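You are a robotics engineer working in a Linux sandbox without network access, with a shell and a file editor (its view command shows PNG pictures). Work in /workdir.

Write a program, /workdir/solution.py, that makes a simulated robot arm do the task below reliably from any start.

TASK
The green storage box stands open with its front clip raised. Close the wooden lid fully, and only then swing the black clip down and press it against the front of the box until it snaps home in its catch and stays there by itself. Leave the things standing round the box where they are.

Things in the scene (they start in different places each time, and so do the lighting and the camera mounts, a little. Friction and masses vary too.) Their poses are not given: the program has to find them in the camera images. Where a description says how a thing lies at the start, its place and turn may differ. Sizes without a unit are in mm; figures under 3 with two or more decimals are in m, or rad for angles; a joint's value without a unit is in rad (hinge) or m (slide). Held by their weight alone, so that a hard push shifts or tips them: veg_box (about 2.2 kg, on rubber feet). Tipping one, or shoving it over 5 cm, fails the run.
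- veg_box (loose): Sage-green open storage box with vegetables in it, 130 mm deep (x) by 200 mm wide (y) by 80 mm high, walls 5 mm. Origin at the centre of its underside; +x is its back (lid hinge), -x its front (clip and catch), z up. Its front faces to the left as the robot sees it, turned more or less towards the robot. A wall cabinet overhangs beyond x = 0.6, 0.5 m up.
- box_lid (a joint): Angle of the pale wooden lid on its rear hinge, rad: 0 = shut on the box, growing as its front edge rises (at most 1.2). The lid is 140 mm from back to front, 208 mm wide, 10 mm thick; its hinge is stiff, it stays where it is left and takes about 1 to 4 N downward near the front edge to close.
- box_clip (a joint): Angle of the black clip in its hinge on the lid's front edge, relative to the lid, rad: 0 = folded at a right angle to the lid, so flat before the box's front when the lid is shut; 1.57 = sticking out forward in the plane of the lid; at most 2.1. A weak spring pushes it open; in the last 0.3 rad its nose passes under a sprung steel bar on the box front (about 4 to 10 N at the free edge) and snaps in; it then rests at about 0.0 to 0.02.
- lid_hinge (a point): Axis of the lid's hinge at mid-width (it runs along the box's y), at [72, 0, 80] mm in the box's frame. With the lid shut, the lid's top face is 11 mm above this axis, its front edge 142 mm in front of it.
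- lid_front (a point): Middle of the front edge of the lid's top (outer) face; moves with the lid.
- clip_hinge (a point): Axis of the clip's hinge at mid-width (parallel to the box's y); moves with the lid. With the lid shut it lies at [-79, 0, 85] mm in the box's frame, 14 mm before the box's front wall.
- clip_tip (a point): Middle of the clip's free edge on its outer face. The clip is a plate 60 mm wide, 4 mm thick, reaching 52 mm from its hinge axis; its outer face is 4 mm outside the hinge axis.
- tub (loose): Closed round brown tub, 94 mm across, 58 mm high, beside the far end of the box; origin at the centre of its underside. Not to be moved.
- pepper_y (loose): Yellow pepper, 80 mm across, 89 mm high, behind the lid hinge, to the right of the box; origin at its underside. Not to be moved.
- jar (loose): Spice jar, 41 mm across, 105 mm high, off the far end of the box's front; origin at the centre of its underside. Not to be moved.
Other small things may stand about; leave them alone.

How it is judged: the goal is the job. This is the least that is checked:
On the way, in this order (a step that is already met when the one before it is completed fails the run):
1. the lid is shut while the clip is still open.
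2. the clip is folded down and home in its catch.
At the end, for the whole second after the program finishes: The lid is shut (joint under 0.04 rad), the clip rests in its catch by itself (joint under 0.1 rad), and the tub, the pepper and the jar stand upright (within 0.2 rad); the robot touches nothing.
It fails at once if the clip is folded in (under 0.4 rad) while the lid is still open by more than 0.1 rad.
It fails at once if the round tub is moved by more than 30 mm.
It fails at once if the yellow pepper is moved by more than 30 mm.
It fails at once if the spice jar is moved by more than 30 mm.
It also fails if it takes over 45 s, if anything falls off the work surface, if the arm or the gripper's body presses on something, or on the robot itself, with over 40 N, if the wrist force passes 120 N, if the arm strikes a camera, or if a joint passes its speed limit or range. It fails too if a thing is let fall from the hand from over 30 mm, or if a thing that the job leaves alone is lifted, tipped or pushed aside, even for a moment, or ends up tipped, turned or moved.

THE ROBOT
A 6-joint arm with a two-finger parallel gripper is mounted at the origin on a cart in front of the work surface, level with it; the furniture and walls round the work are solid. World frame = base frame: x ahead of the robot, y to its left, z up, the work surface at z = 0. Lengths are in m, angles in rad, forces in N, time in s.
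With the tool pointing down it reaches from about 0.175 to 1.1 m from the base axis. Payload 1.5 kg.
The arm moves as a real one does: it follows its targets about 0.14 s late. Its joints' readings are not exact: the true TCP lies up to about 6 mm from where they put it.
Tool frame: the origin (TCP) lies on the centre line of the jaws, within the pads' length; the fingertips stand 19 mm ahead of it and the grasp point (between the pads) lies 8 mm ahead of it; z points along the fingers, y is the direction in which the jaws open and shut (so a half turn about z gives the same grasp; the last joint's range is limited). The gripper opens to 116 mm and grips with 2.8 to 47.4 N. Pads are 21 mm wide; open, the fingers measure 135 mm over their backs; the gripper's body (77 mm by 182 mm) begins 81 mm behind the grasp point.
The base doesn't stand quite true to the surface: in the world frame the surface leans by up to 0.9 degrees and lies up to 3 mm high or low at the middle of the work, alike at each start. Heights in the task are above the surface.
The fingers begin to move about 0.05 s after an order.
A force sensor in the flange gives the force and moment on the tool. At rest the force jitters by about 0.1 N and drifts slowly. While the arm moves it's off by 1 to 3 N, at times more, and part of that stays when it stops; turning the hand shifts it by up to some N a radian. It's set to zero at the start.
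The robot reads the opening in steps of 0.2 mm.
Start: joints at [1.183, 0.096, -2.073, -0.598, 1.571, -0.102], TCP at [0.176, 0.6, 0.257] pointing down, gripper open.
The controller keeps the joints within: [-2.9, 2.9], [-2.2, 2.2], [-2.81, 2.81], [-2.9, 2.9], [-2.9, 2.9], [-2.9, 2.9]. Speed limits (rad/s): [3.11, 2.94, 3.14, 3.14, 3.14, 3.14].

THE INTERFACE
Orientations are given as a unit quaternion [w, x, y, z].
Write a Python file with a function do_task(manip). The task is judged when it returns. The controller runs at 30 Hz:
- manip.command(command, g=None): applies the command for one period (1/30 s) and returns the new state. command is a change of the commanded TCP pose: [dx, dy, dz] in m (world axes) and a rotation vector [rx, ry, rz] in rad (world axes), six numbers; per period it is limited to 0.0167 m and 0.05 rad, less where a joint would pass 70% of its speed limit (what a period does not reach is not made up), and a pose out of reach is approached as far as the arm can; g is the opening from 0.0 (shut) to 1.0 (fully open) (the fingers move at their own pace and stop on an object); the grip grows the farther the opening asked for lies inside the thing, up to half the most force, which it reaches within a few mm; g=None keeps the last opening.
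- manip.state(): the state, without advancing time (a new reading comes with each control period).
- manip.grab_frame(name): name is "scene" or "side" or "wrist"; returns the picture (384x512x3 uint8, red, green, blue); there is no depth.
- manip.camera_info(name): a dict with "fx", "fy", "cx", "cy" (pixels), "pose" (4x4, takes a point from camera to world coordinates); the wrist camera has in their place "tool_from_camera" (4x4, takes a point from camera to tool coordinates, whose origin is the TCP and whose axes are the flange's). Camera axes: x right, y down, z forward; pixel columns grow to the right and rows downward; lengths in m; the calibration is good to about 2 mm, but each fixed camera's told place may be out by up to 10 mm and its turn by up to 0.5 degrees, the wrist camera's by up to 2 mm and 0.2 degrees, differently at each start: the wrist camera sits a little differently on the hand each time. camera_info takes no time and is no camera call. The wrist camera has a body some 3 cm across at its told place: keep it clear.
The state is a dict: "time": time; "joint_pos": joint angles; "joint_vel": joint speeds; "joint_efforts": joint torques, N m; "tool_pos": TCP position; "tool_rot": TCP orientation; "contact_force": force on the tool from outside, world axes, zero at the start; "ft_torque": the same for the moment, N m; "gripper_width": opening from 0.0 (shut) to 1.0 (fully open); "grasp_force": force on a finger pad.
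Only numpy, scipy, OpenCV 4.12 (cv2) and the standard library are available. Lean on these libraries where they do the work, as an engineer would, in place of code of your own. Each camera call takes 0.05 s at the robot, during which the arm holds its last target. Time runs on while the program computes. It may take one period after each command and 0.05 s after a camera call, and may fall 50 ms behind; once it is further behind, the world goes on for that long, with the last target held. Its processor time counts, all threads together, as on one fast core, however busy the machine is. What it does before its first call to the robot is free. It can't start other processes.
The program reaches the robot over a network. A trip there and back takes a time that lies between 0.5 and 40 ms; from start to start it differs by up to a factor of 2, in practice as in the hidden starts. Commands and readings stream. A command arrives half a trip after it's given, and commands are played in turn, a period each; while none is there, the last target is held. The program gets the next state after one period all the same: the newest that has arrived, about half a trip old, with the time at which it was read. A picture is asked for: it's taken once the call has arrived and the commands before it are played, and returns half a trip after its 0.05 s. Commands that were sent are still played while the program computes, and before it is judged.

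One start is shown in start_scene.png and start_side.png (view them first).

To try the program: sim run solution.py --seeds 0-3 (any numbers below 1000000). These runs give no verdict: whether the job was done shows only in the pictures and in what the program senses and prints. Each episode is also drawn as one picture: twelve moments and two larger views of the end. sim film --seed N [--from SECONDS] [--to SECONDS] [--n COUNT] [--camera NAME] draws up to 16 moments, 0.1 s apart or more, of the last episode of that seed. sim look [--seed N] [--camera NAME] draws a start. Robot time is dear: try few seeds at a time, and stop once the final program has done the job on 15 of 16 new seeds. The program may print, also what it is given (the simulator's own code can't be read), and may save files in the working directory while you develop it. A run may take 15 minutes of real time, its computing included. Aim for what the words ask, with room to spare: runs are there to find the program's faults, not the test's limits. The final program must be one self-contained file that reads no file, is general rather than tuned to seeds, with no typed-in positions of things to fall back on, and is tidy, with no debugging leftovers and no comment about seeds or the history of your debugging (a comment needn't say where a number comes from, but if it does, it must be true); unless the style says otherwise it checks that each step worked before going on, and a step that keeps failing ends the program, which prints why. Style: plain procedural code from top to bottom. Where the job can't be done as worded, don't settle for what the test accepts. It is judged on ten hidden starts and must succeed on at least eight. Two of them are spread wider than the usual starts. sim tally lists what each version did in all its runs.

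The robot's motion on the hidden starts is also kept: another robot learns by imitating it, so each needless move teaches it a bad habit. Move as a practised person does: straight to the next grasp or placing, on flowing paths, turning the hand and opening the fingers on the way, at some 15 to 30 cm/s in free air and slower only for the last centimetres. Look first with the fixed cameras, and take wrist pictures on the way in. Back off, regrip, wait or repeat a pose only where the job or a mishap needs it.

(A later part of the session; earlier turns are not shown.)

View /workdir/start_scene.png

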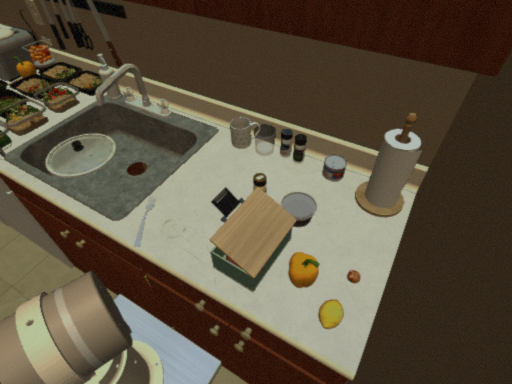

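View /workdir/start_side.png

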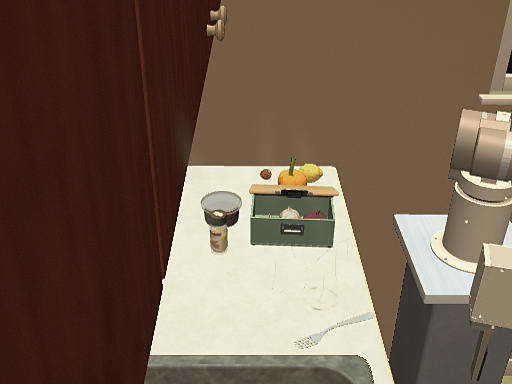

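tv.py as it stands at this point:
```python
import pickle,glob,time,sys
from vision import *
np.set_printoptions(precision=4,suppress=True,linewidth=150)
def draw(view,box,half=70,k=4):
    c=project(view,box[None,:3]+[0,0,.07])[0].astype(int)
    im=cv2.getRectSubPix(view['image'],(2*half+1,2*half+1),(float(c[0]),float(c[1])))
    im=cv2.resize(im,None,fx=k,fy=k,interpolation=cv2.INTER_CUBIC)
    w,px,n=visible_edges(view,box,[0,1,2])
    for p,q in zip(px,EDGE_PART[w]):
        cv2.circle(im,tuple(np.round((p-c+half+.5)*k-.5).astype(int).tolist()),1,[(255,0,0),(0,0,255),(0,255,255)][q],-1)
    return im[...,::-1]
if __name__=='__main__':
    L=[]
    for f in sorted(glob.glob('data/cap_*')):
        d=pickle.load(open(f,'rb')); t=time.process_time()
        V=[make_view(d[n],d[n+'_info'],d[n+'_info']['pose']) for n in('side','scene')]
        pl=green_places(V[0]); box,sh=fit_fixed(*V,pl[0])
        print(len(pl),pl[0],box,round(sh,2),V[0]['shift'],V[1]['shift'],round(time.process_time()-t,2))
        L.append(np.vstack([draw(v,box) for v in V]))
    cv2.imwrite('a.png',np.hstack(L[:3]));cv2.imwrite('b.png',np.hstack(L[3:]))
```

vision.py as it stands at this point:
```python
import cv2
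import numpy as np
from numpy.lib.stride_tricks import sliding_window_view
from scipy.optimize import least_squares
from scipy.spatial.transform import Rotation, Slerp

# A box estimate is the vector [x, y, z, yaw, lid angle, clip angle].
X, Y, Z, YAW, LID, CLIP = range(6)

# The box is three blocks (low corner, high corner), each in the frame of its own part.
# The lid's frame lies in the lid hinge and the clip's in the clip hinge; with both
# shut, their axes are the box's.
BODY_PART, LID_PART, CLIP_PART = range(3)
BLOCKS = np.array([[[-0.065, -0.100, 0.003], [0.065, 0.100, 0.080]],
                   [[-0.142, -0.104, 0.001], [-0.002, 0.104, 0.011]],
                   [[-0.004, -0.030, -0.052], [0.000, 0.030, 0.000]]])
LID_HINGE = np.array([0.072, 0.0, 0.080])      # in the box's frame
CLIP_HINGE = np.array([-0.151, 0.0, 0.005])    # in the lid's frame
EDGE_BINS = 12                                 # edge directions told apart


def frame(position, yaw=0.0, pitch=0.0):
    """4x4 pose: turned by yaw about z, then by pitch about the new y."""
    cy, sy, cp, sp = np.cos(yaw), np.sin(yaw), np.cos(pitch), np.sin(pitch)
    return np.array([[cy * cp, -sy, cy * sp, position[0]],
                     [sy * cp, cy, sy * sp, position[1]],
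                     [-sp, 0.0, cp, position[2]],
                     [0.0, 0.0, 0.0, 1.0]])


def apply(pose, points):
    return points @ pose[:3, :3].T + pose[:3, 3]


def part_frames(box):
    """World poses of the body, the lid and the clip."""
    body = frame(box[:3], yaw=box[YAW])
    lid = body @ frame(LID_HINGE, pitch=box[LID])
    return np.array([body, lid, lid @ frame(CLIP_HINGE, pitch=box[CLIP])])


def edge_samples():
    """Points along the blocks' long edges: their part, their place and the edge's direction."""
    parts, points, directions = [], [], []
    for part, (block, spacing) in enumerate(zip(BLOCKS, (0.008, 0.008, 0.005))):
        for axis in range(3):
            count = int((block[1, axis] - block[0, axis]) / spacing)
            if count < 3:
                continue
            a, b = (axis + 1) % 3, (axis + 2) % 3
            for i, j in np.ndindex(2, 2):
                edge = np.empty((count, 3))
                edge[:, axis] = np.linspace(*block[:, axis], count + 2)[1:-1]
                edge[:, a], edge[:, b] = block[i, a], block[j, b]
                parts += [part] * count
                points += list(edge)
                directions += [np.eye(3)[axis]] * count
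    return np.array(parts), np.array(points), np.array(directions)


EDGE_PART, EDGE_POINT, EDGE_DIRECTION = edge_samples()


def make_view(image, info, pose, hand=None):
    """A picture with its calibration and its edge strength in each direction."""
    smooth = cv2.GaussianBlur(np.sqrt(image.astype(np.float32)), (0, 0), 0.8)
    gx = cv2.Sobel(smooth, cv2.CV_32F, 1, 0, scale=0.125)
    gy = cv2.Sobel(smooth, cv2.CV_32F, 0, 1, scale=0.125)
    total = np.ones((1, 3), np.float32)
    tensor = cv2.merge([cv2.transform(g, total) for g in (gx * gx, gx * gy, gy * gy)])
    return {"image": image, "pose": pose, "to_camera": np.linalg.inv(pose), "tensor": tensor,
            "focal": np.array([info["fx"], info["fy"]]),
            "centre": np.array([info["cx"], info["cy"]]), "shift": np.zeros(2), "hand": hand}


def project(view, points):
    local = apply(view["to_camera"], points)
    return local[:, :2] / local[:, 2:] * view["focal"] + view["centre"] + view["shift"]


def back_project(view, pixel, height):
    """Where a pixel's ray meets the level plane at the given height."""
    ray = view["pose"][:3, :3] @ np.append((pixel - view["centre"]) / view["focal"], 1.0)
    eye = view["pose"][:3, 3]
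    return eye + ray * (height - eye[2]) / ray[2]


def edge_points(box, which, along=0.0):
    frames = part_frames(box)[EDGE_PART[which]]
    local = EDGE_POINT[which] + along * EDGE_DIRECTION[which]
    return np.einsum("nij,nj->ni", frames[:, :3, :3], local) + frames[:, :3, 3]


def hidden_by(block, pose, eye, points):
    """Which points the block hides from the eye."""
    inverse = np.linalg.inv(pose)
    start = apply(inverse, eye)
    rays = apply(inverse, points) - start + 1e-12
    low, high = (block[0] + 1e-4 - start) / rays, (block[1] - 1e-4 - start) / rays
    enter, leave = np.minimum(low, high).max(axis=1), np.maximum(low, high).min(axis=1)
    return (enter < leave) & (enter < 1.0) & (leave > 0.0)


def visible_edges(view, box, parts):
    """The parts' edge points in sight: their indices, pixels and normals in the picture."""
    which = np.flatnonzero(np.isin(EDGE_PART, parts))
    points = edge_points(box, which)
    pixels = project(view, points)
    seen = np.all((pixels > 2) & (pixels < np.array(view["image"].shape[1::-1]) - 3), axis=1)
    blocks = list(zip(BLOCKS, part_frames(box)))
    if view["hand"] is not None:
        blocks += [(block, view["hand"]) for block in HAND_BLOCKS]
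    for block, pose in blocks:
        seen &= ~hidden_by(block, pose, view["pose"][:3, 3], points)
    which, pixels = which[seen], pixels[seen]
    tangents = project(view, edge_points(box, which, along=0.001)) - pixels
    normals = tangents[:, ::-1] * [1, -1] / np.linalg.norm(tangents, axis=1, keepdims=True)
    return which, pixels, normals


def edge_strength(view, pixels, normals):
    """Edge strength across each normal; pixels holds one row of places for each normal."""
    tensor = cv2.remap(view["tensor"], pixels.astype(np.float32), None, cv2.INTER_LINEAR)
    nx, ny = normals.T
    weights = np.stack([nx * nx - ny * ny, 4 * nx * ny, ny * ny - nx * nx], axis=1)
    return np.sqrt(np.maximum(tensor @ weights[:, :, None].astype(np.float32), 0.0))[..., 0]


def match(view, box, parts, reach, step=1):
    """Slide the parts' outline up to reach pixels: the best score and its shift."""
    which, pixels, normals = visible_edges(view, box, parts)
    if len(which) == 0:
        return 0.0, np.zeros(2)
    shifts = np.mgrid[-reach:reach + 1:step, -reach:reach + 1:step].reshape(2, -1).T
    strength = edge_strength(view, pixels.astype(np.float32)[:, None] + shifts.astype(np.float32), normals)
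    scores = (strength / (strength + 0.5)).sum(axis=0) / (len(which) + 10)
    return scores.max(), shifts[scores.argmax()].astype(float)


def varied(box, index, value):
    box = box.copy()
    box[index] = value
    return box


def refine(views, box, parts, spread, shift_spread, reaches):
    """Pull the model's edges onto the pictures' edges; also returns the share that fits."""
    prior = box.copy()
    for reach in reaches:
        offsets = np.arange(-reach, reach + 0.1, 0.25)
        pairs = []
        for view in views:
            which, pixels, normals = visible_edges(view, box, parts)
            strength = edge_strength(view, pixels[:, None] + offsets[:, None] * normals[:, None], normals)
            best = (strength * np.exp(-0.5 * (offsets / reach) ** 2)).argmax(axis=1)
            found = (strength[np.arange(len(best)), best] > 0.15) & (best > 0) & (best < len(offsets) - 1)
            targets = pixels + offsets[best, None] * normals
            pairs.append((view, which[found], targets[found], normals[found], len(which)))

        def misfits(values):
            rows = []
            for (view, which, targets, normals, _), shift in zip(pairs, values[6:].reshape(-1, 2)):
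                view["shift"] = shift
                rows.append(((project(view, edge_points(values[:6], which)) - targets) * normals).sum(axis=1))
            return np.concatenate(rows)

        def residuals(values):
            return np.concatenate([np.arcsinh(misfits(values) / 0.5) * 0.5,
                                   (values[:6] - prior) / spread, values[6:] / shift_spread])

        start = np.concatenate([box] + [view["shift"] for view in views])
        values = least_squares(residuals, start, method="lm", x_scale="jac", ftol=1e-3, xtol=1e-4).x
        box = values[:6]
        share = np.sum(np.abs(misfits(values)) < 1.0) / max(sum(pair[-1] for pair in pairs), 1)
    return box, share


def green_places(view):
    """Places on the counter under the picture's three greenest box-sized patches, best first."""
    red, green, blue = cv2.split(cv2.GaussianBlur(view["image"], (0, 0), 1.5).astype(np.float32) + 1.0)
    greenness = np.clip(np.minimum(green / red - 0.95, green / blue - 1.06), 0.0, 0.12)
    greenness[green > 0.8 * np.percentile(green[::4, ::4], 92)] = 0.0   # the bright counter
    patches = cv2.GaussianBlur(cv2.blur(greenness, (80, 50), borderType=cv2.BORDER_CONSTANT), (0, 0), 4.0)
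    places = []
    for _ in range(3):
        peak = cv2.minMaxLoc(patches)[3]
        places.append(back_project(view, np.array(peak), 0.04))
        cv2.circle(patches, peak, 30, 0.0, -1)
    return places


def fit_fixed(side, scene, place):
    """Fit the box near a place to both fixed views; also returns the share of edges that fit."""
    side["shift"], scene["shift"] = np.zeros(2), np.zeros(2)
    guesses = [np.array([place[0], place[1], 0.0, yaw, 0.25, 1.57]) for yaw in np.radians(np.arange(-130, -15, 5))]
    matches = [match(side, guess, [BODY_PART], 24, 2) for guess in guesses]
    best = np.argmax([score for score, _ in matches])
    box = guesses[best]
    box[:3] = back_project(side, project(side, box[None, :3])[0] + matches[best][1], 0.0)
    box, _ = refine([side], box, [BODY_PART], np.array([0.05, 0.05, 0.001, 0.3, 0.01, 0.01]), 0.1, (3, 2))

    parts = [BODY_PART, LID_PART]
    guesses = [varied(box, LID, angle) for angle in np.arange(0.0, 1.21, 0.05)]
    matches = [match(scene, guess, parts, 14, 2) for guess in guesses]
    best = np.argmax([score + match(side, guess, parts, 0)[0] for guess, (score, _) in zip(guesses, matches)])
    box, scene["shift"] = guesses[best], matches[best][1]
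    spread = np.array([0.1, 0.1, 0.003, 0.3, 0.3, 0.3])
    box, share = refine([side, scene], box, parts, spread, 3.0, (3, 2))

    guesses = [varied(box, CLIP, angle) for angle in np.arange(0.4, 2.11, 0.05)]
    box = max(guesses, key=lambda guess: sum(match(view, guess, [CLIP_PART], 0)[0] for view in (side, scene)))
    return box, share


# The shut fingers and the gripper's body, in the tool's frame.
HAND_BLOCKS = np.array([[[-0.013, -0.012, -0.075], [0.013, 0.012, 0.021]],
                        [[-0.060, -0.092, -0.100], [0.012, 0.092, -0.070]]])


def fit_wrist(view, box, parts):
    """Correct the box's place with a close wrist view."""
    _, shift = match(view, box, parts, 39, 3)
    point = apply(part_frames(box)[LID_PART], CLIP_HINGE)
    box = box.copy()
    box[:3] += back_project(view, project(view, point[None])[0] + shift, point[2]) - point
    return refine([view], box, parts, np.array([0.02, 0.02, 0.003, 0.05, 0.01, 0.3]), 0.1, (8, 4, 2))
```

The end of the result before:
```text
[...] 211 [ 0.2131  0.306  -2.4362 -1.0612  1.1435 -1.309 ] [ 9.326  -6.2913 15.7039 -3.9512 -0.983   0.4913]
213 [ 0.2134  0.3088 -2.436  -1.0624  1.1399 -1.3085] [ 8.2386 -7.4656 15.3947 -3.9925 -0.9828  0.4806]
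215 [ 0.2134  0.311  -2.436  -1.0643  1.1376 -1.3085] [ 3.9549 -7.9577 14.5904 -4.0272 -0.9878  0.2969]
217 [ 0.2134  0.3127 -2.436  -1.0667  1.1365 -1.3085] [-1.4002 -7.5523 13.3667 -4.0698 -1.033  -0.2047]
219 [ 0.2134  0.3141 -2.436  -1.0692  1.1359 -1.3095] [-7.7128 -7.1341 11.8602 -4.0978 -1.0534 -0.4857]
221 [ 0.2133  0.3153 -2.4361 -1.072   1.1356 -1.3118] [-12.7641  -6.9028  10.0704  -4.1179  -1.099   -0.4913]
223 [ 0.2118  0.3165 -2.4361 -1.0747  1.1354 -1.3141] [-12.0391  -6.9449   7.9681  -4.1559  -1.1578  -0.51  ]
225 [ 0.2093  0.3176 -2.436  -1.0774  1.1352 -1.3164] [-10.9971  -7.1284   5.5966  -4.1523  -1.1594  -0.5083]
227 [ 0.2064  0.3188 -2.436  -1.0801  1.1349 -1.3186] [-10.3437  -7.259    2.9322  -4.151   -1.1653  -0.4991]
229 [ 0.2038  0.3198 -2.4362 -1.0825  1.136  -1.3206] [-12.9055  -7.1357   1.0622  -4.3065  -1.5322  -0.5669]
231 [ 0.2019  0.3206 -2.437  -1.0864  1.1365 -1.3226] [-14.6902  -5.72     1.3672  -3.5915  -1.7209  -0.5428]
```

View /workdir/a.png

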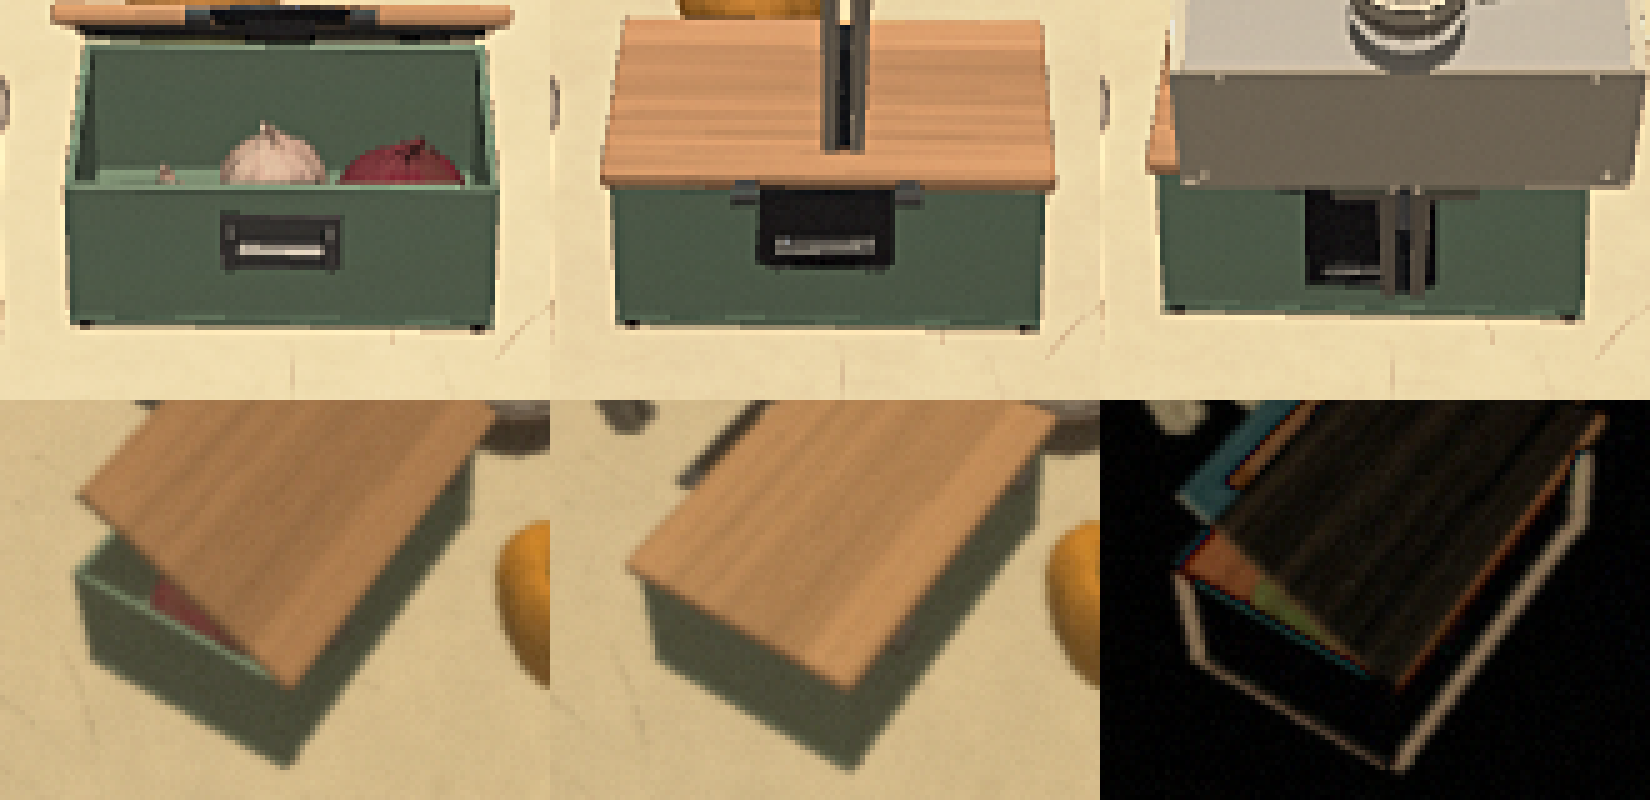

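```bash
cd /workdir; cat > t4.py <<'E'
from tv import *
L=[]
for f in sorted(glob.glob('data/cap_*')):
    d=pickle.load(open(f,'rb')); L.append(cv2.resize(np.hstack([d['wrist'][215:275,95:140],d['wrist'][215:275,315:360]]),None,fx=6,fy=6,interpolation=cv2.INTER_NEAREST))
d=pickle.load(open(sorted(glob.glob('data/p_*'))[0],'rb'))
P={(p['tag'],p['name']):p['image'] for p in d['pics']}
up=lambda a:cv2.resize(a,None,fx=6,fy=6,interpolation=cv2.INTER_CUBIC)
r3=np.hstack([up(P['end','scene'][140:230,140:230]),up(P['start','side'][294:384,422:512]),up(P['lid','wrist'][215:305,175:265])])
cv2.imwrite('a.png',np.vstack([np.hstack(L[:3]),np.hstack(L[3:]),r3])[...,::-1])
E
python3 t4.py
```

View /workdir/a.png

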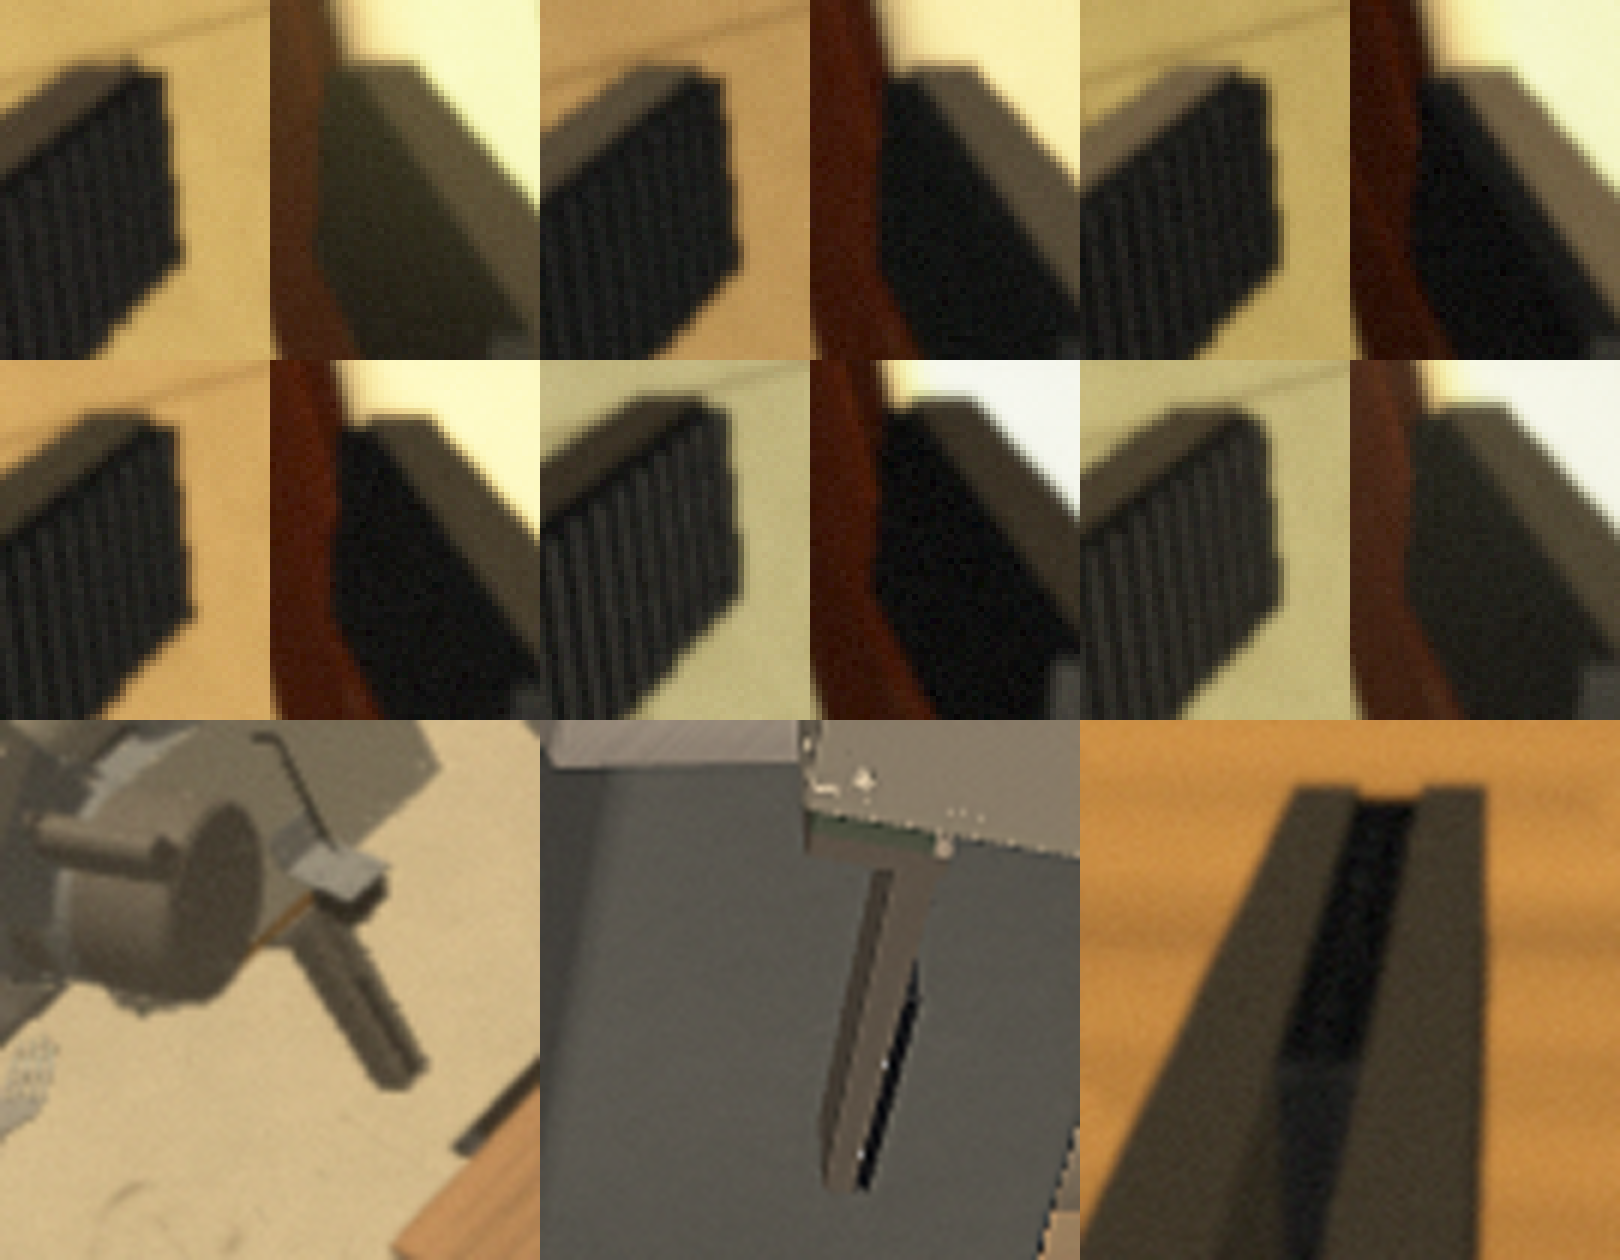

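```bash
cd /workdir; cat > solution.py <<'E'
"""Shut the storage box's lid, then fold its clip down and snap it into the catch.

The box is found by fitting a model of its edges to the two fixed cameras. The shut
fingers push the lid down along its arc. From there the wrist camera checks the lid and
places the clip, which the fingertips then swing down and press home.
"""
import cv2
import numpy as np
from scipy.optimize import least_squares
from scipy.spatial.transform import Rotation, Slerp

# A box estimate is the vector [x, y, z, yaw, lid angle, clip angle].
X, Y, Z, YAW, LID, CLIP = range(6)

# The box is three blocks (low corner, high corner), each in the frame of its own part.
# The lid's frame lies in the lid hinge and the clip's in the clip hinge; with both
# shut, their axes are the box's.
BODY_PART, LID_PART, CLIP_PART = ALL_PARTS = range(3)
BLOCKS = np.array([[[-0.065, -0.100, 0.003], [0.065, 0.100, 0.080]],
                   [[-0.142, -0.104, 0.001], [-0.002, 0.104, 0.011]],
                   [[-0.004, -0.030, -0.052], [0.000, 0.030, 0.000]]])
LID_HINGE = np.array([0.072, 0.0, 0.080])      # in the box's frame
CLIP_HINGE = np.array([-0.151, 0.0, 0.005])    # in the lid's frame
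LID_FACE = 0.011                               # outer faces, from their hinge axes
CLIP_FACE = 0.004

# The hand's frame is the tool's, moved to the fingertips.
TIP_AHEAD = 0.019
FINGER_HALF_WIDTH = 0.012
# What the shut fingers and the gripper's body hide from the wrist camera.
HAND_BLOCKS = np.array([[[-0.015, -0.013, -0.095], [0.015, 0.013, 0.002]],
                        [[-0.060, -0.092, -0.120], [0.012, 0.092, -0.089]]])

PERIOD = 1 / 30
ACCELERATION = 0.6
FREE_SPEED = 0.28
UP = np.array([0.0, 0.0, 1.0])

LID_PUSH_RADIUS = 0.108     # where the fingertips push the lid, from its hinge
LID_STOP_FORCE = 10.0       # more than the stiff hinge takes, so the lid is on the rim
CLIP_TILT = 0.25            # the hand leans away from the box, so that only its tips touch
MAX_FORCE = 25.0            # a move stops at this force
LID_SHUT = 0.03             # largest angles that count as shut and as latched
CLIP_HOME = 0.08
GOOD_FIT = 0.55             # share of the model's edges that must lie on the picture's
ATTEMPTS = 3


# ---------------------------------------------------------------- geometry

def frame(position, yaw=0.0, pitch=0.0):
    """4x4 pose: turned by yaw about z, then by pitch about the new y."""
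    cy, sy, cp, sp = np.cos(yaw), np.sin(yaw), np.cos(pitch), np.sin(pitch)
    return np.array([[cy * cp, -sy, cy * sp, position[0]],
                     [sy * cp, cy, sy * sp, position[1]],
                     [-sp, 0.0, cp, position[2]],
                     [0.0, 0.0, 0.0, 1.0]])


def apply(pose, points):
    return points @ pose[:3, :3].T + pose[:3, 3]


def moved(pose, offset):
    return frame(offset) @ pose


def varied(box, index, value):
    box = box.copy()
    box[index] = value
    return box


def part_frames(box):
    """World poses of the body, the lid and the clip."""
    body = frame(box[:3], yaw=box[YAW])
    lid = body @ frame(LID_HINGE, pitch=box[LID])
    return np.array([body, lid, lid @ frame(CLIP_HINGE, pitch=box[CLIP])])


def hand_pose(state):
    pose = frame(state["tool_pos"])
    pose[:3, :3] = Rotation.from_quat(state["tool_rot"], scalar_first=True).as_matrix()
    return pose @ frame(TIP_AHEAD * UP)


def edge_samples():
    """Points along the blocks' long edges: their part, their place and the edge's direction."""
    parts, points, directions = [], [], []
    for part, (block, spacing) in enumerate(zip(BLOCKS, (0.008, 0.008, 0.005))):
        for axis in range(3):
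            count = int((block[1, axis] - block[0, axis]) / spacing)
            if count < 3:
                continue
            a, b = (axis + 1) % 3, (axis + 2) % 3
            for i, j in np.ndindex(2, 2):
                edge = np.empty((count, 3))
                edge[:, axis] = np.linspace(*block[:, axis], count + 2)[1:-1]
                edge[:, a], edge[:, b] = block[i, a], block[j, b]
                parts += [part] * count
                points += list(edge)
                directions += [np.eye(3)[axis]] * count
    return np.array(parts), np.array(points), np.array(directions)


EDGE_PART, EDGE_POINT, EDGE_DIRECTION = edge_samples()


def edge_points(box, which, along=0.0):
    """World places of the chosen edge samples, optionally moved along their edges."""
    frames = part_frames(box)[EDGE_PART[which]]
    local = EDGE_POINT[which] + along * EDGE_DIRECTION[which]
    return np.einsum("nij,nj->ni", frames[:, :3, :3], local) + frames[:, :3, 3]


# ---------------------------------------------------------------- seeing

def take_view(manip, name):
    """A picture with its calibration and its colour gradients' structure tensor."""
    info = manip.camera_info(name)
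    image = manip.grab_frame(name)
    if name == "wrist":
        hand = hand_pose(manip.state())
        pose = hand @ frame(-TIP_AHEAD * UP) @ np.asarray(info["tool_from_camera"])
    else:
        hand, pose = None, np.asarray(info["pose"])
    smooth = cv2.GaussianBlur(np.sqrt(image.astype(np.float32)), (0, 0), 0.8)
    gx = cv2.Sobel(smooth, cv2.CV_32F, 1, 0, scale=0.125)
    gy = cv2.Sobel(smooth, cv2.CV_32F, 0, 1, scale=0.125)
    tensor = cv2.merge([cv2.transform(g, np.ones((1, 3))) for g in (gx * gx, gx * gy, gy * gy)])
    return {"image": image, "tensor": tensor, "hand": hand,
            "pose": pose, "to_camera": np.linalg.inv(pose),
            "focal": np.array([info["fx"], info["fy"]]), "centre": np.array([info["cx"], info["cy"]]),
            "shift": np.zeros(2)}   # pixels by which the calibration is out


def project(view, points):
    local = apply(view["to_camera"], points)
    return local[..., :2] / local[..., 2:] * view["focal"] + view["centre"] + view["shift"]


def back_project(view, pixel, height):
    """Where a pixel's ray meets the level plane at the given height."""
    ray = view["pose"][:3, :3] @ np.append((pixel - view["centre"] - view["shift"]) / view["focal"], 1.0)
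    eye = view["pose"][:3, 3]
    return eye + ray * (height - eye[2]) / ray[2]


def hidden_by(block, pose, eye, points):
    """Which points the block hides from the eye."""
    inverse = np.linalg.inv(pose)
    start = apply(inverse, eye)
    rays = apply(inverse, points) - start + 1e-12
    low, high = (block[0] + 1e-4 - start) / rays, (block[1] - 1e-4 - start) / rays
    enter, leave = np.minimum(low, high).max(axis=1), np.maximum(low, high).min(axis=1)
    return (enter < leave) & (enter < 1.0) & (leave > 0.0)


def visible_edges(view, box, parts):
    """The parts' edge samples in sight: their indices, and their pixels and normals."""
    which = np.flatnonzero(np.isin(EDGE_PART, parts))
    points = edge_points(box, which)
    pixels = project(view, points)
    seen = np.all((pixels > 2) & (pixels < np.array(view["image"].shape[1::-1]) - 3), axis=1)
    blocks = list(zip(BLOCKS, part_frames(box)))
    if view["hand"] is not None:
        blocks += [(block, view["hand"]) for block in HAND_BLOCKS]
    for block, pose in blocks:
        seen &= ~hidden_by(block, pose, view["pose"][:3, 3], points)
    which, pixels = which[seen], pixels[seen]
    tangents = project(view, edge_points(box, which, along=0.001)) - pixels
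    normals = tangents[:, ::-1] * [1, -1] / np.linalg.norm(tangents, axis=1, keepdims=True)
    return which, pixels, normals


def edge_strength(view, pixels, normals):
    """How much more the picture changes across each normal's edge than along it.

    pixels holds one row of places for each normal."""
    if len(pixels) == 0:
        return np.zeros(pixels.shape[:2])
    tensor = cv2.remap(view["tensor"], pixels.astype(np.float32), None, cv2.INTER_LINEAR)
    nx, ny = normals.T.astype(np.float32)
    weights = np.stack([nx * nx - ny * ny, 4 * nx * ny, ny * ny - nx * nx], axis=1)
    return np.sqrt(np.maximum(tensor @ weights[:, :, None], 0.0))[..., 0]


def best_match(view, guesses, parts, reach, step=2):
    """Slide each guess's outline by up to reach pixels; the best guess and its shift."""
    shifts = np.mgrid[-reach:reach + 1:step, -reach:reach + 1:step].reshape(2, -1).T.astype(np.float32)
    scores = []
    for guess in guesses:
        _, pixels, normals = visible_edges(view, guess, parts)
        strength = edge_strength(view, pixels.astype(np.float32)[:, None] + shifts, normals)
        scores.append((strength / (strength + 0.5)).sum(axis=0) / (len(pixels) + 10))
    i, j = np.unravel_index(np.argmax(scores), np.shape(scores))
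    return guesses[i], shifts[j].astype(float)


def slid(view, box, point, shift):
    """The box slid level so that a world point on it moves by shift pixels."""
    box = box.copy()
    box[:3] += back_project(view, project(view, point) + shift, point[2]) - point
    return box


def refine(views, box, parts, spread, reaches, shift_spread=1e-3):
    """Pull the model's edges onto the pictures'; returns the box and the share that fits.

    spread says how far each of the box's values may be out, shift_spread how many pixels
    the calibrations may be, and reaches how many pixels each round looks for an edge."""
    prior = box
    for reach in reaches:
        offsets = np.arange(-reach, reach + 0.1, 0.25)
        pairs, total = [], 0
        for view in views:
            which, pixels, normals = visible_edges(view, box, parts)
            strength = edge_strength(view, pixels[:, None] + offsets[:, None] * normals[:, None], normals)
            best = (strength * np.exp(-0.5 * (offsets / reach) ** 2)).argmax(axis=1)
            found = (strength[np.arange(len(best)), best] > 0.15) & (np.abs(offsets[best]) < reach)
            targets = pixels + offsets[best, None] * normals
            pairs.append((view, which[found], targets[found], normals[found]))
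            total += len(which)

        def misfits(values):
            rows = []
            for (view, which, targets, normals), shift in zip(pairs, values[6:].reshape(-1, 2)):
                view["shift"] = shift
                rows.append(((project(view, edge_points(values[:6], which)) - targets) * normals).sum(axis=1))
            return np.concatenate(rows)

        def residuals(values):
            return np.concatenate([0.5 * np.arcsinh(misfits(values) / 0.5),   # tames stray edges
                                   (values[:6] - prior) / spread, values[6:] / shift_spread])

        start = np.concatenate([box] + [view["shift"] for view in views])
        values = least_squares(residuals, start, method="lm", x_scale="jac", ftol=1e-3, xtol=1e-4).x
        box = values[:6]
    return box, np.sum(np.abs(misfits(values)) < 1.0) / max(total, 20)


def green_places(view):
    """Places on the counter under the picture's three greenest box-sized patches."""
    red, green, blue = cv2.split(cv2.GaussianBlur(view["image"], (0, 0), 1.5).astype(np.float32) + 1.0)
    greenness = np.clip(np.minimum(green / red - 0.95, green / blue - 1.06), 0.0, 0.12)
    greenness[green > 0.8 * np.percentile(green[::4, ::4], 92)] = 0.0   # the bright counter
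    patches = cv2.GaussianBlur(cv2.blur(greenness, (80, 50), borderType=cv2.BORDER_CONSTANT), (0, 0), 4.0)
    places = []
    for _ in range(3):
        peak = cv2.minMaxLoc(patches)[3]
        places.append(back_project(view, np.array(peak), 0.04))
        cv2.circle(patches, peak, 30, 0.0, -1)
    return places


def fit_fixed_views(side, scene, place):
    """Fit the box near a place: its body in the side view, its lid and clip in both."""
    side["shift"], scene["shift"] = np.zeros(2), np.zeros(2)
    # The front faces the robot's left, give or take; a low lid hides the back of the rim.
    yaws = np.radians(np.arange(-135, -14, 5))
    guesses = [np.array([place[0], place[1], 0.0, yaw, 0.25, 1.57]) for yaw in yaws]
    box, shift = best_match(side, guesses, [BODY_PART], 24)
    box = slid(side, box, box[:3], shift)
    box, _ = refine([side], box, [BODY_PART], [0.05, 0.05, 0.001, 0.3, 0.01, 0.01], (3, 2))

    parts = [BODY_PART, LID_PART]
    guesses = [varied(box, LID, angle) for angle in np.arange(0.0, 1.21, 0.04)]
    box, scene["shift"] = best_match(scene, guesses, parts, 16)
    box, share = refine([side, scene], box, parts, [0.1, 0.1, 0.003, 0.3, 0.3, 0.01], (3, 2), shift_spread=3.0)

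    guesses = [varied(box, CLIP, angle) for angle in np.arange(0.4, 2.11, 0.05)]
    return best_match(scene, guesses, [CLIP_PART], 0)[0], share


def find_box(manip):
    """The box as the fixed cameras see it, or None."""
    for _ in range(ATTEMPTS):
        side, scene = take_view(manip, "side"), take_view(manip, "scene")
        for place in green_places(side):
            box, share = fit_fixed_views(side, scene, place)
            if share > GOOD_FIT:
                return box
    return None


def centre_on_fingertips(view):
    """Correct the wrist camera's calibration by the row in which it shows the fingertips."""
    corners = np.array([[FINGER_HALF_WIDTH, y, 0.0] for y in (-0.007, -0.005, 0.005, 0.007)])
    rows = np.arange(-10, 10.1, 0.5)
    pixels = project(view, apply(view["hand"], corners))[:, None] + rows[:, None] * [0, 1]
    strength = edge_strength(view, pixels, np.tile([0.0, 1.0], (len(corners), 1)))
    view["centre"][1] += rows[strength.sum(axis=0).argmax()]


def fit_wrist_view(view, box):
    """Fit the box afresh in a close view; returns it and the share of edges that fits."""
    _, shift = best_match(view, [box], [BODY_PART, LID_PART], 45, step=3)
    box = slid(view, box, part_frames(box)[CLIP_PART][:3, 3], shift)
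    box, _ = refine([view], box, [BODY_PART, LID_PART], [0.02, 0.02, 0.004, 0.05, 0.02, 0.01], (8, 4))
    guesses = [varied(box, CLIP, angle) for angle in np.arange(0.0, 2.11, 0.05)]
    box, _ = best_match(view, guesses, [CLIP_PART], 2)
    return refine([view], box, ALL_PARTS, [0.01, 0.01, 0.004, 0.05, 0.02, 0.2], (4, 2))


# ---------------------------------------------------------------- moving

def curve(start, leave, end, arrive):
    """Poses along a Bezier curve from start up to end; leave and arrive are its handles."""
    t = np.linspace(0.0, 1.0, 61)
    controls = np.array([start[:3, 3], start[:3, 3] + leave, end[:3, 3] + arrive, end[:3, 3]])
    poses = np.tile(np.eye(4), (len(t), 1, 1))
    poses[:, :3, 3] = np.stack([(1 - t) ** 3, 3 * t * (1 - t) ** 2, 3 * t * t * (1 - t), t ** 3], axis=1) @ controls
    turn = Slerp([0.0, 1.0], Rotation.from_matrix([start[:3, :3], end[:3, :3]]))
    poses[:, :3, :3] = turn(t * t * (3 - 2 * t)).as_matrix()
    return poses


def lead_into(start, leave, arc, arc_speeds, handle):
    """A path with its speed limits: through free air from start, smoothly into the arc."""
    back = arc[0, :3, 3] - arc[1, :3, 3]
    free = curve(start, leave, arc[0], handle * back / np.linalg.norm(back))[:-1]
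    return np.concatenate([free, arc]), np.append(np.full(len(free), FREE_SPEED), arc_speeds)


def timed(path, speeds):
    """One pose for each control period, from rest to rest within the speed limits."""
    steps = np.diff(path[:, :3, 3], axis=0)
    lengths = np.linalg.norm(steps, axis=1) + 1e-9
    bends = np.linalg.norm(np.diff(steps / lengths[:, None], axis=0), axis=1) / lengths[1:]
    speeds = np.pad(np.minimum(speeds[1:-1], np.sqrt(1.5 * ACCELERATION / (bends + 1e-9))), 1)
    for i, length in enumerate(lengths):
        speeds[i + 1] = min(speeds[i + 1], np.sqrt(speeds[i] ** 2 + 2 * ACCELERATION * length))
    for i, length in reversed(list(enumerate(lengths))):
        speeds[i] = min(speeds[i], np.sqrt(speeds[i + 1] ** 2 + 2 * ACCELERATION * length))
    times = np.append(0.0, np.cumsum(2 * lengths / (speeds[1:] + speeds[:-1])))
    ticks = np.minimum(np.arange(PERIOD, times[-1] + PERIOD, PERIOD), times[-1])
    poses = np.tile(np.eye(4), (len(ticks), 1, 1))
    poses[:, :3, 3] = np.stack([np.interp(ticks, times, axis) for axis in path[:, :3, 3].T], axis=1)
    poses[:, :3, :3] = Slerp(times, Rotation.from_matrix(path[:, :3, :3]))(ticks).as_matrix()
    return poses


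def command(manip, target, pose):
    """Send the shut hand to a pose for one period. target, the commanded pose, is updated."""
    old, new = target @ frame(-TIP_AHEAD * UP), pose @ frame(-TIP_AHEAD * UP)
    turn = Rotation.from_matrix(new[:3, :3] @ old[:3, :3].T).as_rotvec()
    target[:] = pose
    return manip.command(np.append(new[:3, 3] - old[:3, 3], turn), 0.0)


def fingertips_at(box, point, tilt):
    """The hand's pose: tips at a point, its camera before the box, leaning forward by tilt."""
    return frame(point, yaw=box[YAW], pitch=np.pi - tilt)


def on_lid(box, angle):
    """The hand's pose that holds the lid at an angle; it leans back from a steep lid."""
    tilt = -max(angle - 0.7, 0.0)
    local = np.array([-LID_PUSH_RADIUS, 0.0, LID_FACE + FINGER_HALF_WIDTH * abs(np.sin(angle + tilt))])
    return fingertips_at(box, apply(part_frames(varied(box, LID, angle))[LID_PART], local), tilt)


def on_clip(box, angle):
    """The hand's pose that holds the clip at an angle.

    At the catch the tips wipe down towards the free edge. That gives the longest lever,
    and their friction presses the box onto its feet, so that it does not slide away."""
    radius = np.interp(angle, [-0.1, 0.1, 0.45, 1.0], [0.051, 0.048, 0.035, 0.026])
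    corner = apply(part_frames(varied(box, CLIP, angle))[CLIP_PART], np.array([-CLIP_FACE, 0.0, -radius]))
    return fingertips_at(box, corner, CLIP_TILT) @ frame([FINGER_HALF_WIDTH, 0.0, 0.0])


# ---------------------------------------------------------------- the job

def push_lid_down(manip, target, box):
    """Push the lid along its arc until it meets the rim; True if it was felt to stop."""
    angles = np.arange(box[LID] + 0.2, -0.12, -0.01)
    arc = np.array([on_lid(box, angle) for angle in angles])
    speeds = np.interp(angles, [0.04, 0.1, 0.3], [0.010, 0.035, 0.12])
    # The way in passes over the raised clip.
    top = edge_points(box, np.flatnonzero(EDGE_PART != BODY_PART))[:, 2].max()
    leave = 0.5 * (arc[0, :3, 3] - target[:3, 3])
    leave[2] = max(top + 0.08 - target[2, 3], 0.0)
    handle = top + 0.06 - arc[0, 2, 3]
    for pose in timed(*lead_into(target, leave, arc, speeds, handle)):
        state = command(manip, target, pose)
        force = state["contact_force"]
        if force[2] > LID_STOP_FORCE or np.linalg.norm(force) > MAX_FORCE:
            # The target has run ahead of the hand: take it back, to ease off.
            command(manip, target, moved(target, (hand_pose(state)[2, 3] + 0.001 - target[2, 3]) * UP))
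            return True
    return False


def press_clip_home(manip, target, box):
    """Swing the clip down and press it until the catch gives way."""
    angles = np.arange(box[CLIP] + 0.45, -0.16, -0.02)
    arc = np.array([on_clip(box, angle) for angle in angles])
    speeds = np.interp(angles, [0.35, 0.8], [0.02, 0.10])
    leave = (0.03 + max(arc[0, 2, 3] - target[2, 3] - 0.02, 0.0)) * UP
    inward = part_frames(box)[BODY_PART][:3, 0]
    catch_begins = on_clip(box, 0.45)[:3, 3]
    free_force, peak = manip.state()["contact_force"], 0.0
    for pose in timed(*lead_into(target, leave, arc, speeds, 0.025)):
        state = command(manip, target, pose)
        if hand_pose(state)[2, 3] > catch_begins[2]:
            free_force = 0.7 * free_force + 0.3 * state["contact_force"]
            continue
        push = (free_force - state["contact_force"]) @ inward
        peak = max(peak, push)
        if (peak > 3.0 and push < 0.5 * peak) or push > MAX_FORCE:
            return


def draw_back(manip, target, box):
    """Take the hand off the clip and out of its swing."""
    outward = -part_frames(box)[BODY_PART][:3, 0]
    path = curve(target, 0.02 * outward + 0.005 * UP, moved(target, 0.06 * outward + 0.06 * UP), -0.02 * UP)
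    for pose in timed(path, np.full(len(path), FREE_SPEED)):
        command(manip, target, pose)


def do_task(manip):
    box = find_box(manip)
    if box is None:
        print("Stopped: the box was not found in the fixed cameras.")
        return
    target = hand_pose(manip.state())

    stopped = push_lid_down(manip, target, box)
    view = take_view(manip, "wrist")
    centre_on_fingertips(view)
    floor = view["hand"][2, 3] - LID_HINGE[2] - LID_FACE
    box, share = fit_wrist_view(view, varied(varied(box, LID, 0.0), Z, floor))
    print("lid", stopped, box, share, floor, view["centre"])
    box[Z], box[LID] = floor, 0.0

    press_clip_home(manip, target, box)
    draw_back(manip, target, box)
    box, share = fit_wrist_view(take_view(manip, "wrist"), varied(box, CLIP, 0.0))
    print("clip", box, share)
E
cat > wrap.py <<'E'

# ---- development wrapper
import pickle as _pk, time as _tm
_do=do_task
class _Spy:
    def __init__(s,m): s.m=m; s.log=[]; s.pics=[]; s.marks=[]; s.infos={n:m.camera_info(n) for n in('side','scene','wrist')}
    def command(s,c,g=None):
        r=s.m.command(c,g); s.log.append((np.array(c),r)); return r
    def state(s): return s.m.state()
    def camera_info(s,n): return s.m.camera_info(n)
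    def grab_frame(s,n):
        im=s.m.grab_frame(n); s.pics.append(dict(name=n,image=im,state=s.m.state(),i=len(s.log))); return im
def do_task(manip):
    np.set_printoptions(precision=4,suppress=True,linewidth=150)
    spy=_Spy(manip); g=globals()
    for name in('push_lid_down','press_clip_home','draw_back'):
        def w(m,t,b,*a,f=g[name],name=name):
            spy.marks.append((name,len(spy.log),b.copy(),t.copy())); return f(m,t,b,*a)
        g[name]=w
    try: _do(spy)
    finally:
        n=len(spy.pics); spy.grab_frame('side'); spy.grab_frame('scene')
        _pk.dump(dict(infos=spy.infos,log=spy.log,pics=spy.pics,marks=spy.marks),open('/workdir/data/r_%d.pkl'%int(_tm.time()*1e6),'wb'))
E
cat > geo.py <<'E'
from solution import *
import solution as S, itertools
np.set_printoptions(precision=3,suppress=True,linewidth=150)
class M:
    def __init__(s): s.c=[]
    def command(s,c,g): s.c.append(c); return {'contact_force':np.zeros(3)}
st=dict(tool_pos=np.array([.1755,.5994,.2567]),tool_rot=np.array([0.0004,0.8003,0.5996,-0.0007]))
for lid in(.15,.3,.45,.6,.8,1.0,1.2):
  r=[]
  for clip,yaw,x,y in itertools.product((1.2,1.6,2.1),(-2.0,-1.5,-1.1,-.85),(.43,.56),(-.15,.2)):
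    box=np.array([x,y,0,yaw,lid,clip]); t=hand_pose(st); P=[]
    oc=S.command
    def c(m,tt,p): P.append(p); return oc(m,tt,p)
    S.command=c; m=M(); push_lid_down(m,t,box); S.command=oc
    P=np.array(P); tip=P[:,:3,3]
    k=np.argmin(np.linalg.norm(tip-on_lid(box,lid+.2)[:3,3],axis=1))
    E=edge_points(box,np.flatnonzero(EDGE_PART!=0))
    loc=np.einsum('nji,nmj->nmi',P[:k,:3,:3],E[None]-tip[:k,None])
    d=np.linalg.norm(np.maximum(np.maximum([-.012,-.01,-.092]-loc,loc-[.012,.01,0]),0),axis=2).min()
    db=np.linalg.norm(np.maximum(np.maximum([-.039,-.091,-.19]-loc,loc-[.039,.091,-.092]),0),axis=2).min()
    C=np.array(m.c)
    r.append((d,db,tip[:,2].max(),tip[tip[:,0]>.5,2].max(initial=0),len(P)/30,np.linalg.norm(C[:,:3],axis=1).max(),np.linalg.norm(C[:,3:],axis=1).max()))
  r=np.array(r); print(lid,r.min(0)[:2],np.median(r[:,0]).round(3),r.max(0)[2:])
E
python3 geo.py
```

```text
0.15 [0.036 0.097] 0.038 [0.238 0.19  5.833 0.009 0.032]
0.3 [0.027 0.086] 0.039 [0.24  0.207 6.033 0.009 0.032]
0.45 [0.017 0.075] 0.037 [0.251 0.226 6.267 0.009 0.031]
0.6 [0.006 0.071] 0.031 [0.261 0.241 6.5   0.009 0.036]
0.8 [0.    0.071] 0.015 [0.272 0.255 6.9   0.009 0.036]
1.0 [0.    0.056] 0.004 [0.278 0.26  7.133 0.01  0.036]
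1.2 [0.    0.027] 0.0 [0.279 0.259 7.433 0.01  0.036]
```

```bash
cd /workdir; python3 - <<'E'
s=open('solution.py').read()
s=s.replace('''def lead_into(start, leave, arc, arc_speeds, handle):
    """A path with its speed limits: through free air from start, smoothly into the arc."""
    back = arc[0, :3, 3] - arc[1, :3, 3]
    free = curve(start, leave, arc[0], handle * back / np.linalg.norm(back))[:-1]
    return np.concatenate([free, arc]), np.append(np.full(len(free), FREE_SPEED), arc_speeds)
''','''def backwards(arc):
    """The unit vector opposite to the direction in which the arc sets off."""
    step = arc[0, :3, 3] - arc[1, :3, 3]
    return step / np.linalg.norm(step)


def finger_clearance(path, box):
    """The least distance along the path between the fingers and the lid's and clip's edges."""
    points = edge_points(box, np.flatnonzero(EDGE_PART != BODY_PART))
    local = (points - path[:, None, :3, 3]) @ path[:, :3, :3]
    return np.linalg.norm(local - np.clip(local, *HAND_BLOCKS[0]), axis=2).min()


def joined(way_in, arc, arc_speeds):
    """A free way in and the arc it ends on, as one path with its speed limits."""
    return np.concatenate([way_in[:-1], arc]), np.append(np.full(len(way_in) - 1, FREE_SPEED), arc_speeds)
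''')
a=s.index("    # The way in passes over the raised clip."); b=s.index("        state = command(manip, target, pose)\n        force = state")
s=s[:a]+'''    # The way in arches just enough to pass over the raised clip.
    ahead = 0.4 * (arc[0, :3, 3] - target[:3, 3]) * [1, 1, 0]
    for lift in np.arange(0.0, 0.2, 0.01):
        way_in = curve(target, ahead + lift * UP, arc[0], 0.04 * backwards(arc) + lift * UP)
        if finger_clearance(way_in, box) > 0.025:
            break
    for pose in timed(*joined(way_in, arc, speeds)):
'''+s[b:]
s=s.replace("    inward = part_frames","    way_in = curve(target, leave, arc[0], 0.025 * backwards(arc))\n    inward = part_frames")
s=s.replace("timed(*lead_into(target, leave, arc, speeds, 0.025))","timed(*joined(way_in, arc, speeds))")
open('solution.py','w').write(s)
E
python3 geo.py; cat solution.py wrap.py > dev.py; sim run dev.py --seeds 0-2
```

```text
0.15 [0.028 0.096] 0.038 [0.241 0.184 5.833 0.009 0.029]
0.3 [0.028 0.085] 0.033 [0.256 0.214 6.067 0.009 0.029]
0.45 [0.028 0.073] 0.031 [0.277 0.245 6.333 0.009 0.028]
0.6 [0.028 0.07 ] 0.03 [0.3   0.276 6.567 0.009 0.036]
0.8 [0.028 0.069] 0.03 [0.338 0.316 7.033 0.009 0.036]
1.0 [0.022 0.069] 0.03 [0.36  0.347 7.267 0.01  0.036]
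1.2 [0.005 0.069] 0.028 [0.358 0.349 7.5   0.01  0.036]
seed 0: ran (9.66 s, 0.16 s of it while the program computed)
  peaks (forces smoothed over 0.04 s; joint_speed as a share of its limit): {'wrist_N': 27.39, 'joint_speed': 0.27}
  printed:
    lid True [ 0.4799 -0.0416  0.0019 -1.6141 -0.0268  1.6102] 0.8201438848920863 0.0030121683034275253 [255.4374 203.5628]
    clip [ 0.4802 -0.0456  0.0025 -1.6017  0.0087  1.3889] 0.8421052631578947
seed 1: ran (8.57 s, 0.11 s of it while the program computed)
  peaks (forces smoothed over 0.04 s; joint_speed as a share of its limit): {'wrist_N': 31.36, 'joint_speed': 0.34}
  printed:
    lid True [ 0.4632  0.0912 -0.0004 -1.142  -0.0071  1.4323] 0.7696969696969697 0.0027481611301926716 [255.4374 202.5628]
    clip [ 0.4656  0.088   0.0018 -1.1255  0.0079  1.3828] 0.8157894736842105
seed 2: ran (9.06 s, 0.11 s of it while the program computed)
  peaks (forces smoothed over 0.04 s; joint_speed as a share of its limit): {'wrist_N': 30.81, 'joint_speed': 0.33}
  printed:
    lid True [ 0.447   0.031   0.0023 -1.2858 -0.0383  1.6889] 0.8223684210526315 0.0030203019071277613 [255.4374 203.5628]
    clip [ 0.4488  0.0271  0.0008 -1.2823  0.002   0.1487] 1.0
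seed 0 drawn, picture: /workdir/pics/film_10_0.png
seed 1 drawn, picture: /workdir/pics/film_10_1.png
seed 2 drawn, picture: /workdir/pics/film_10_2.png
3 run
```

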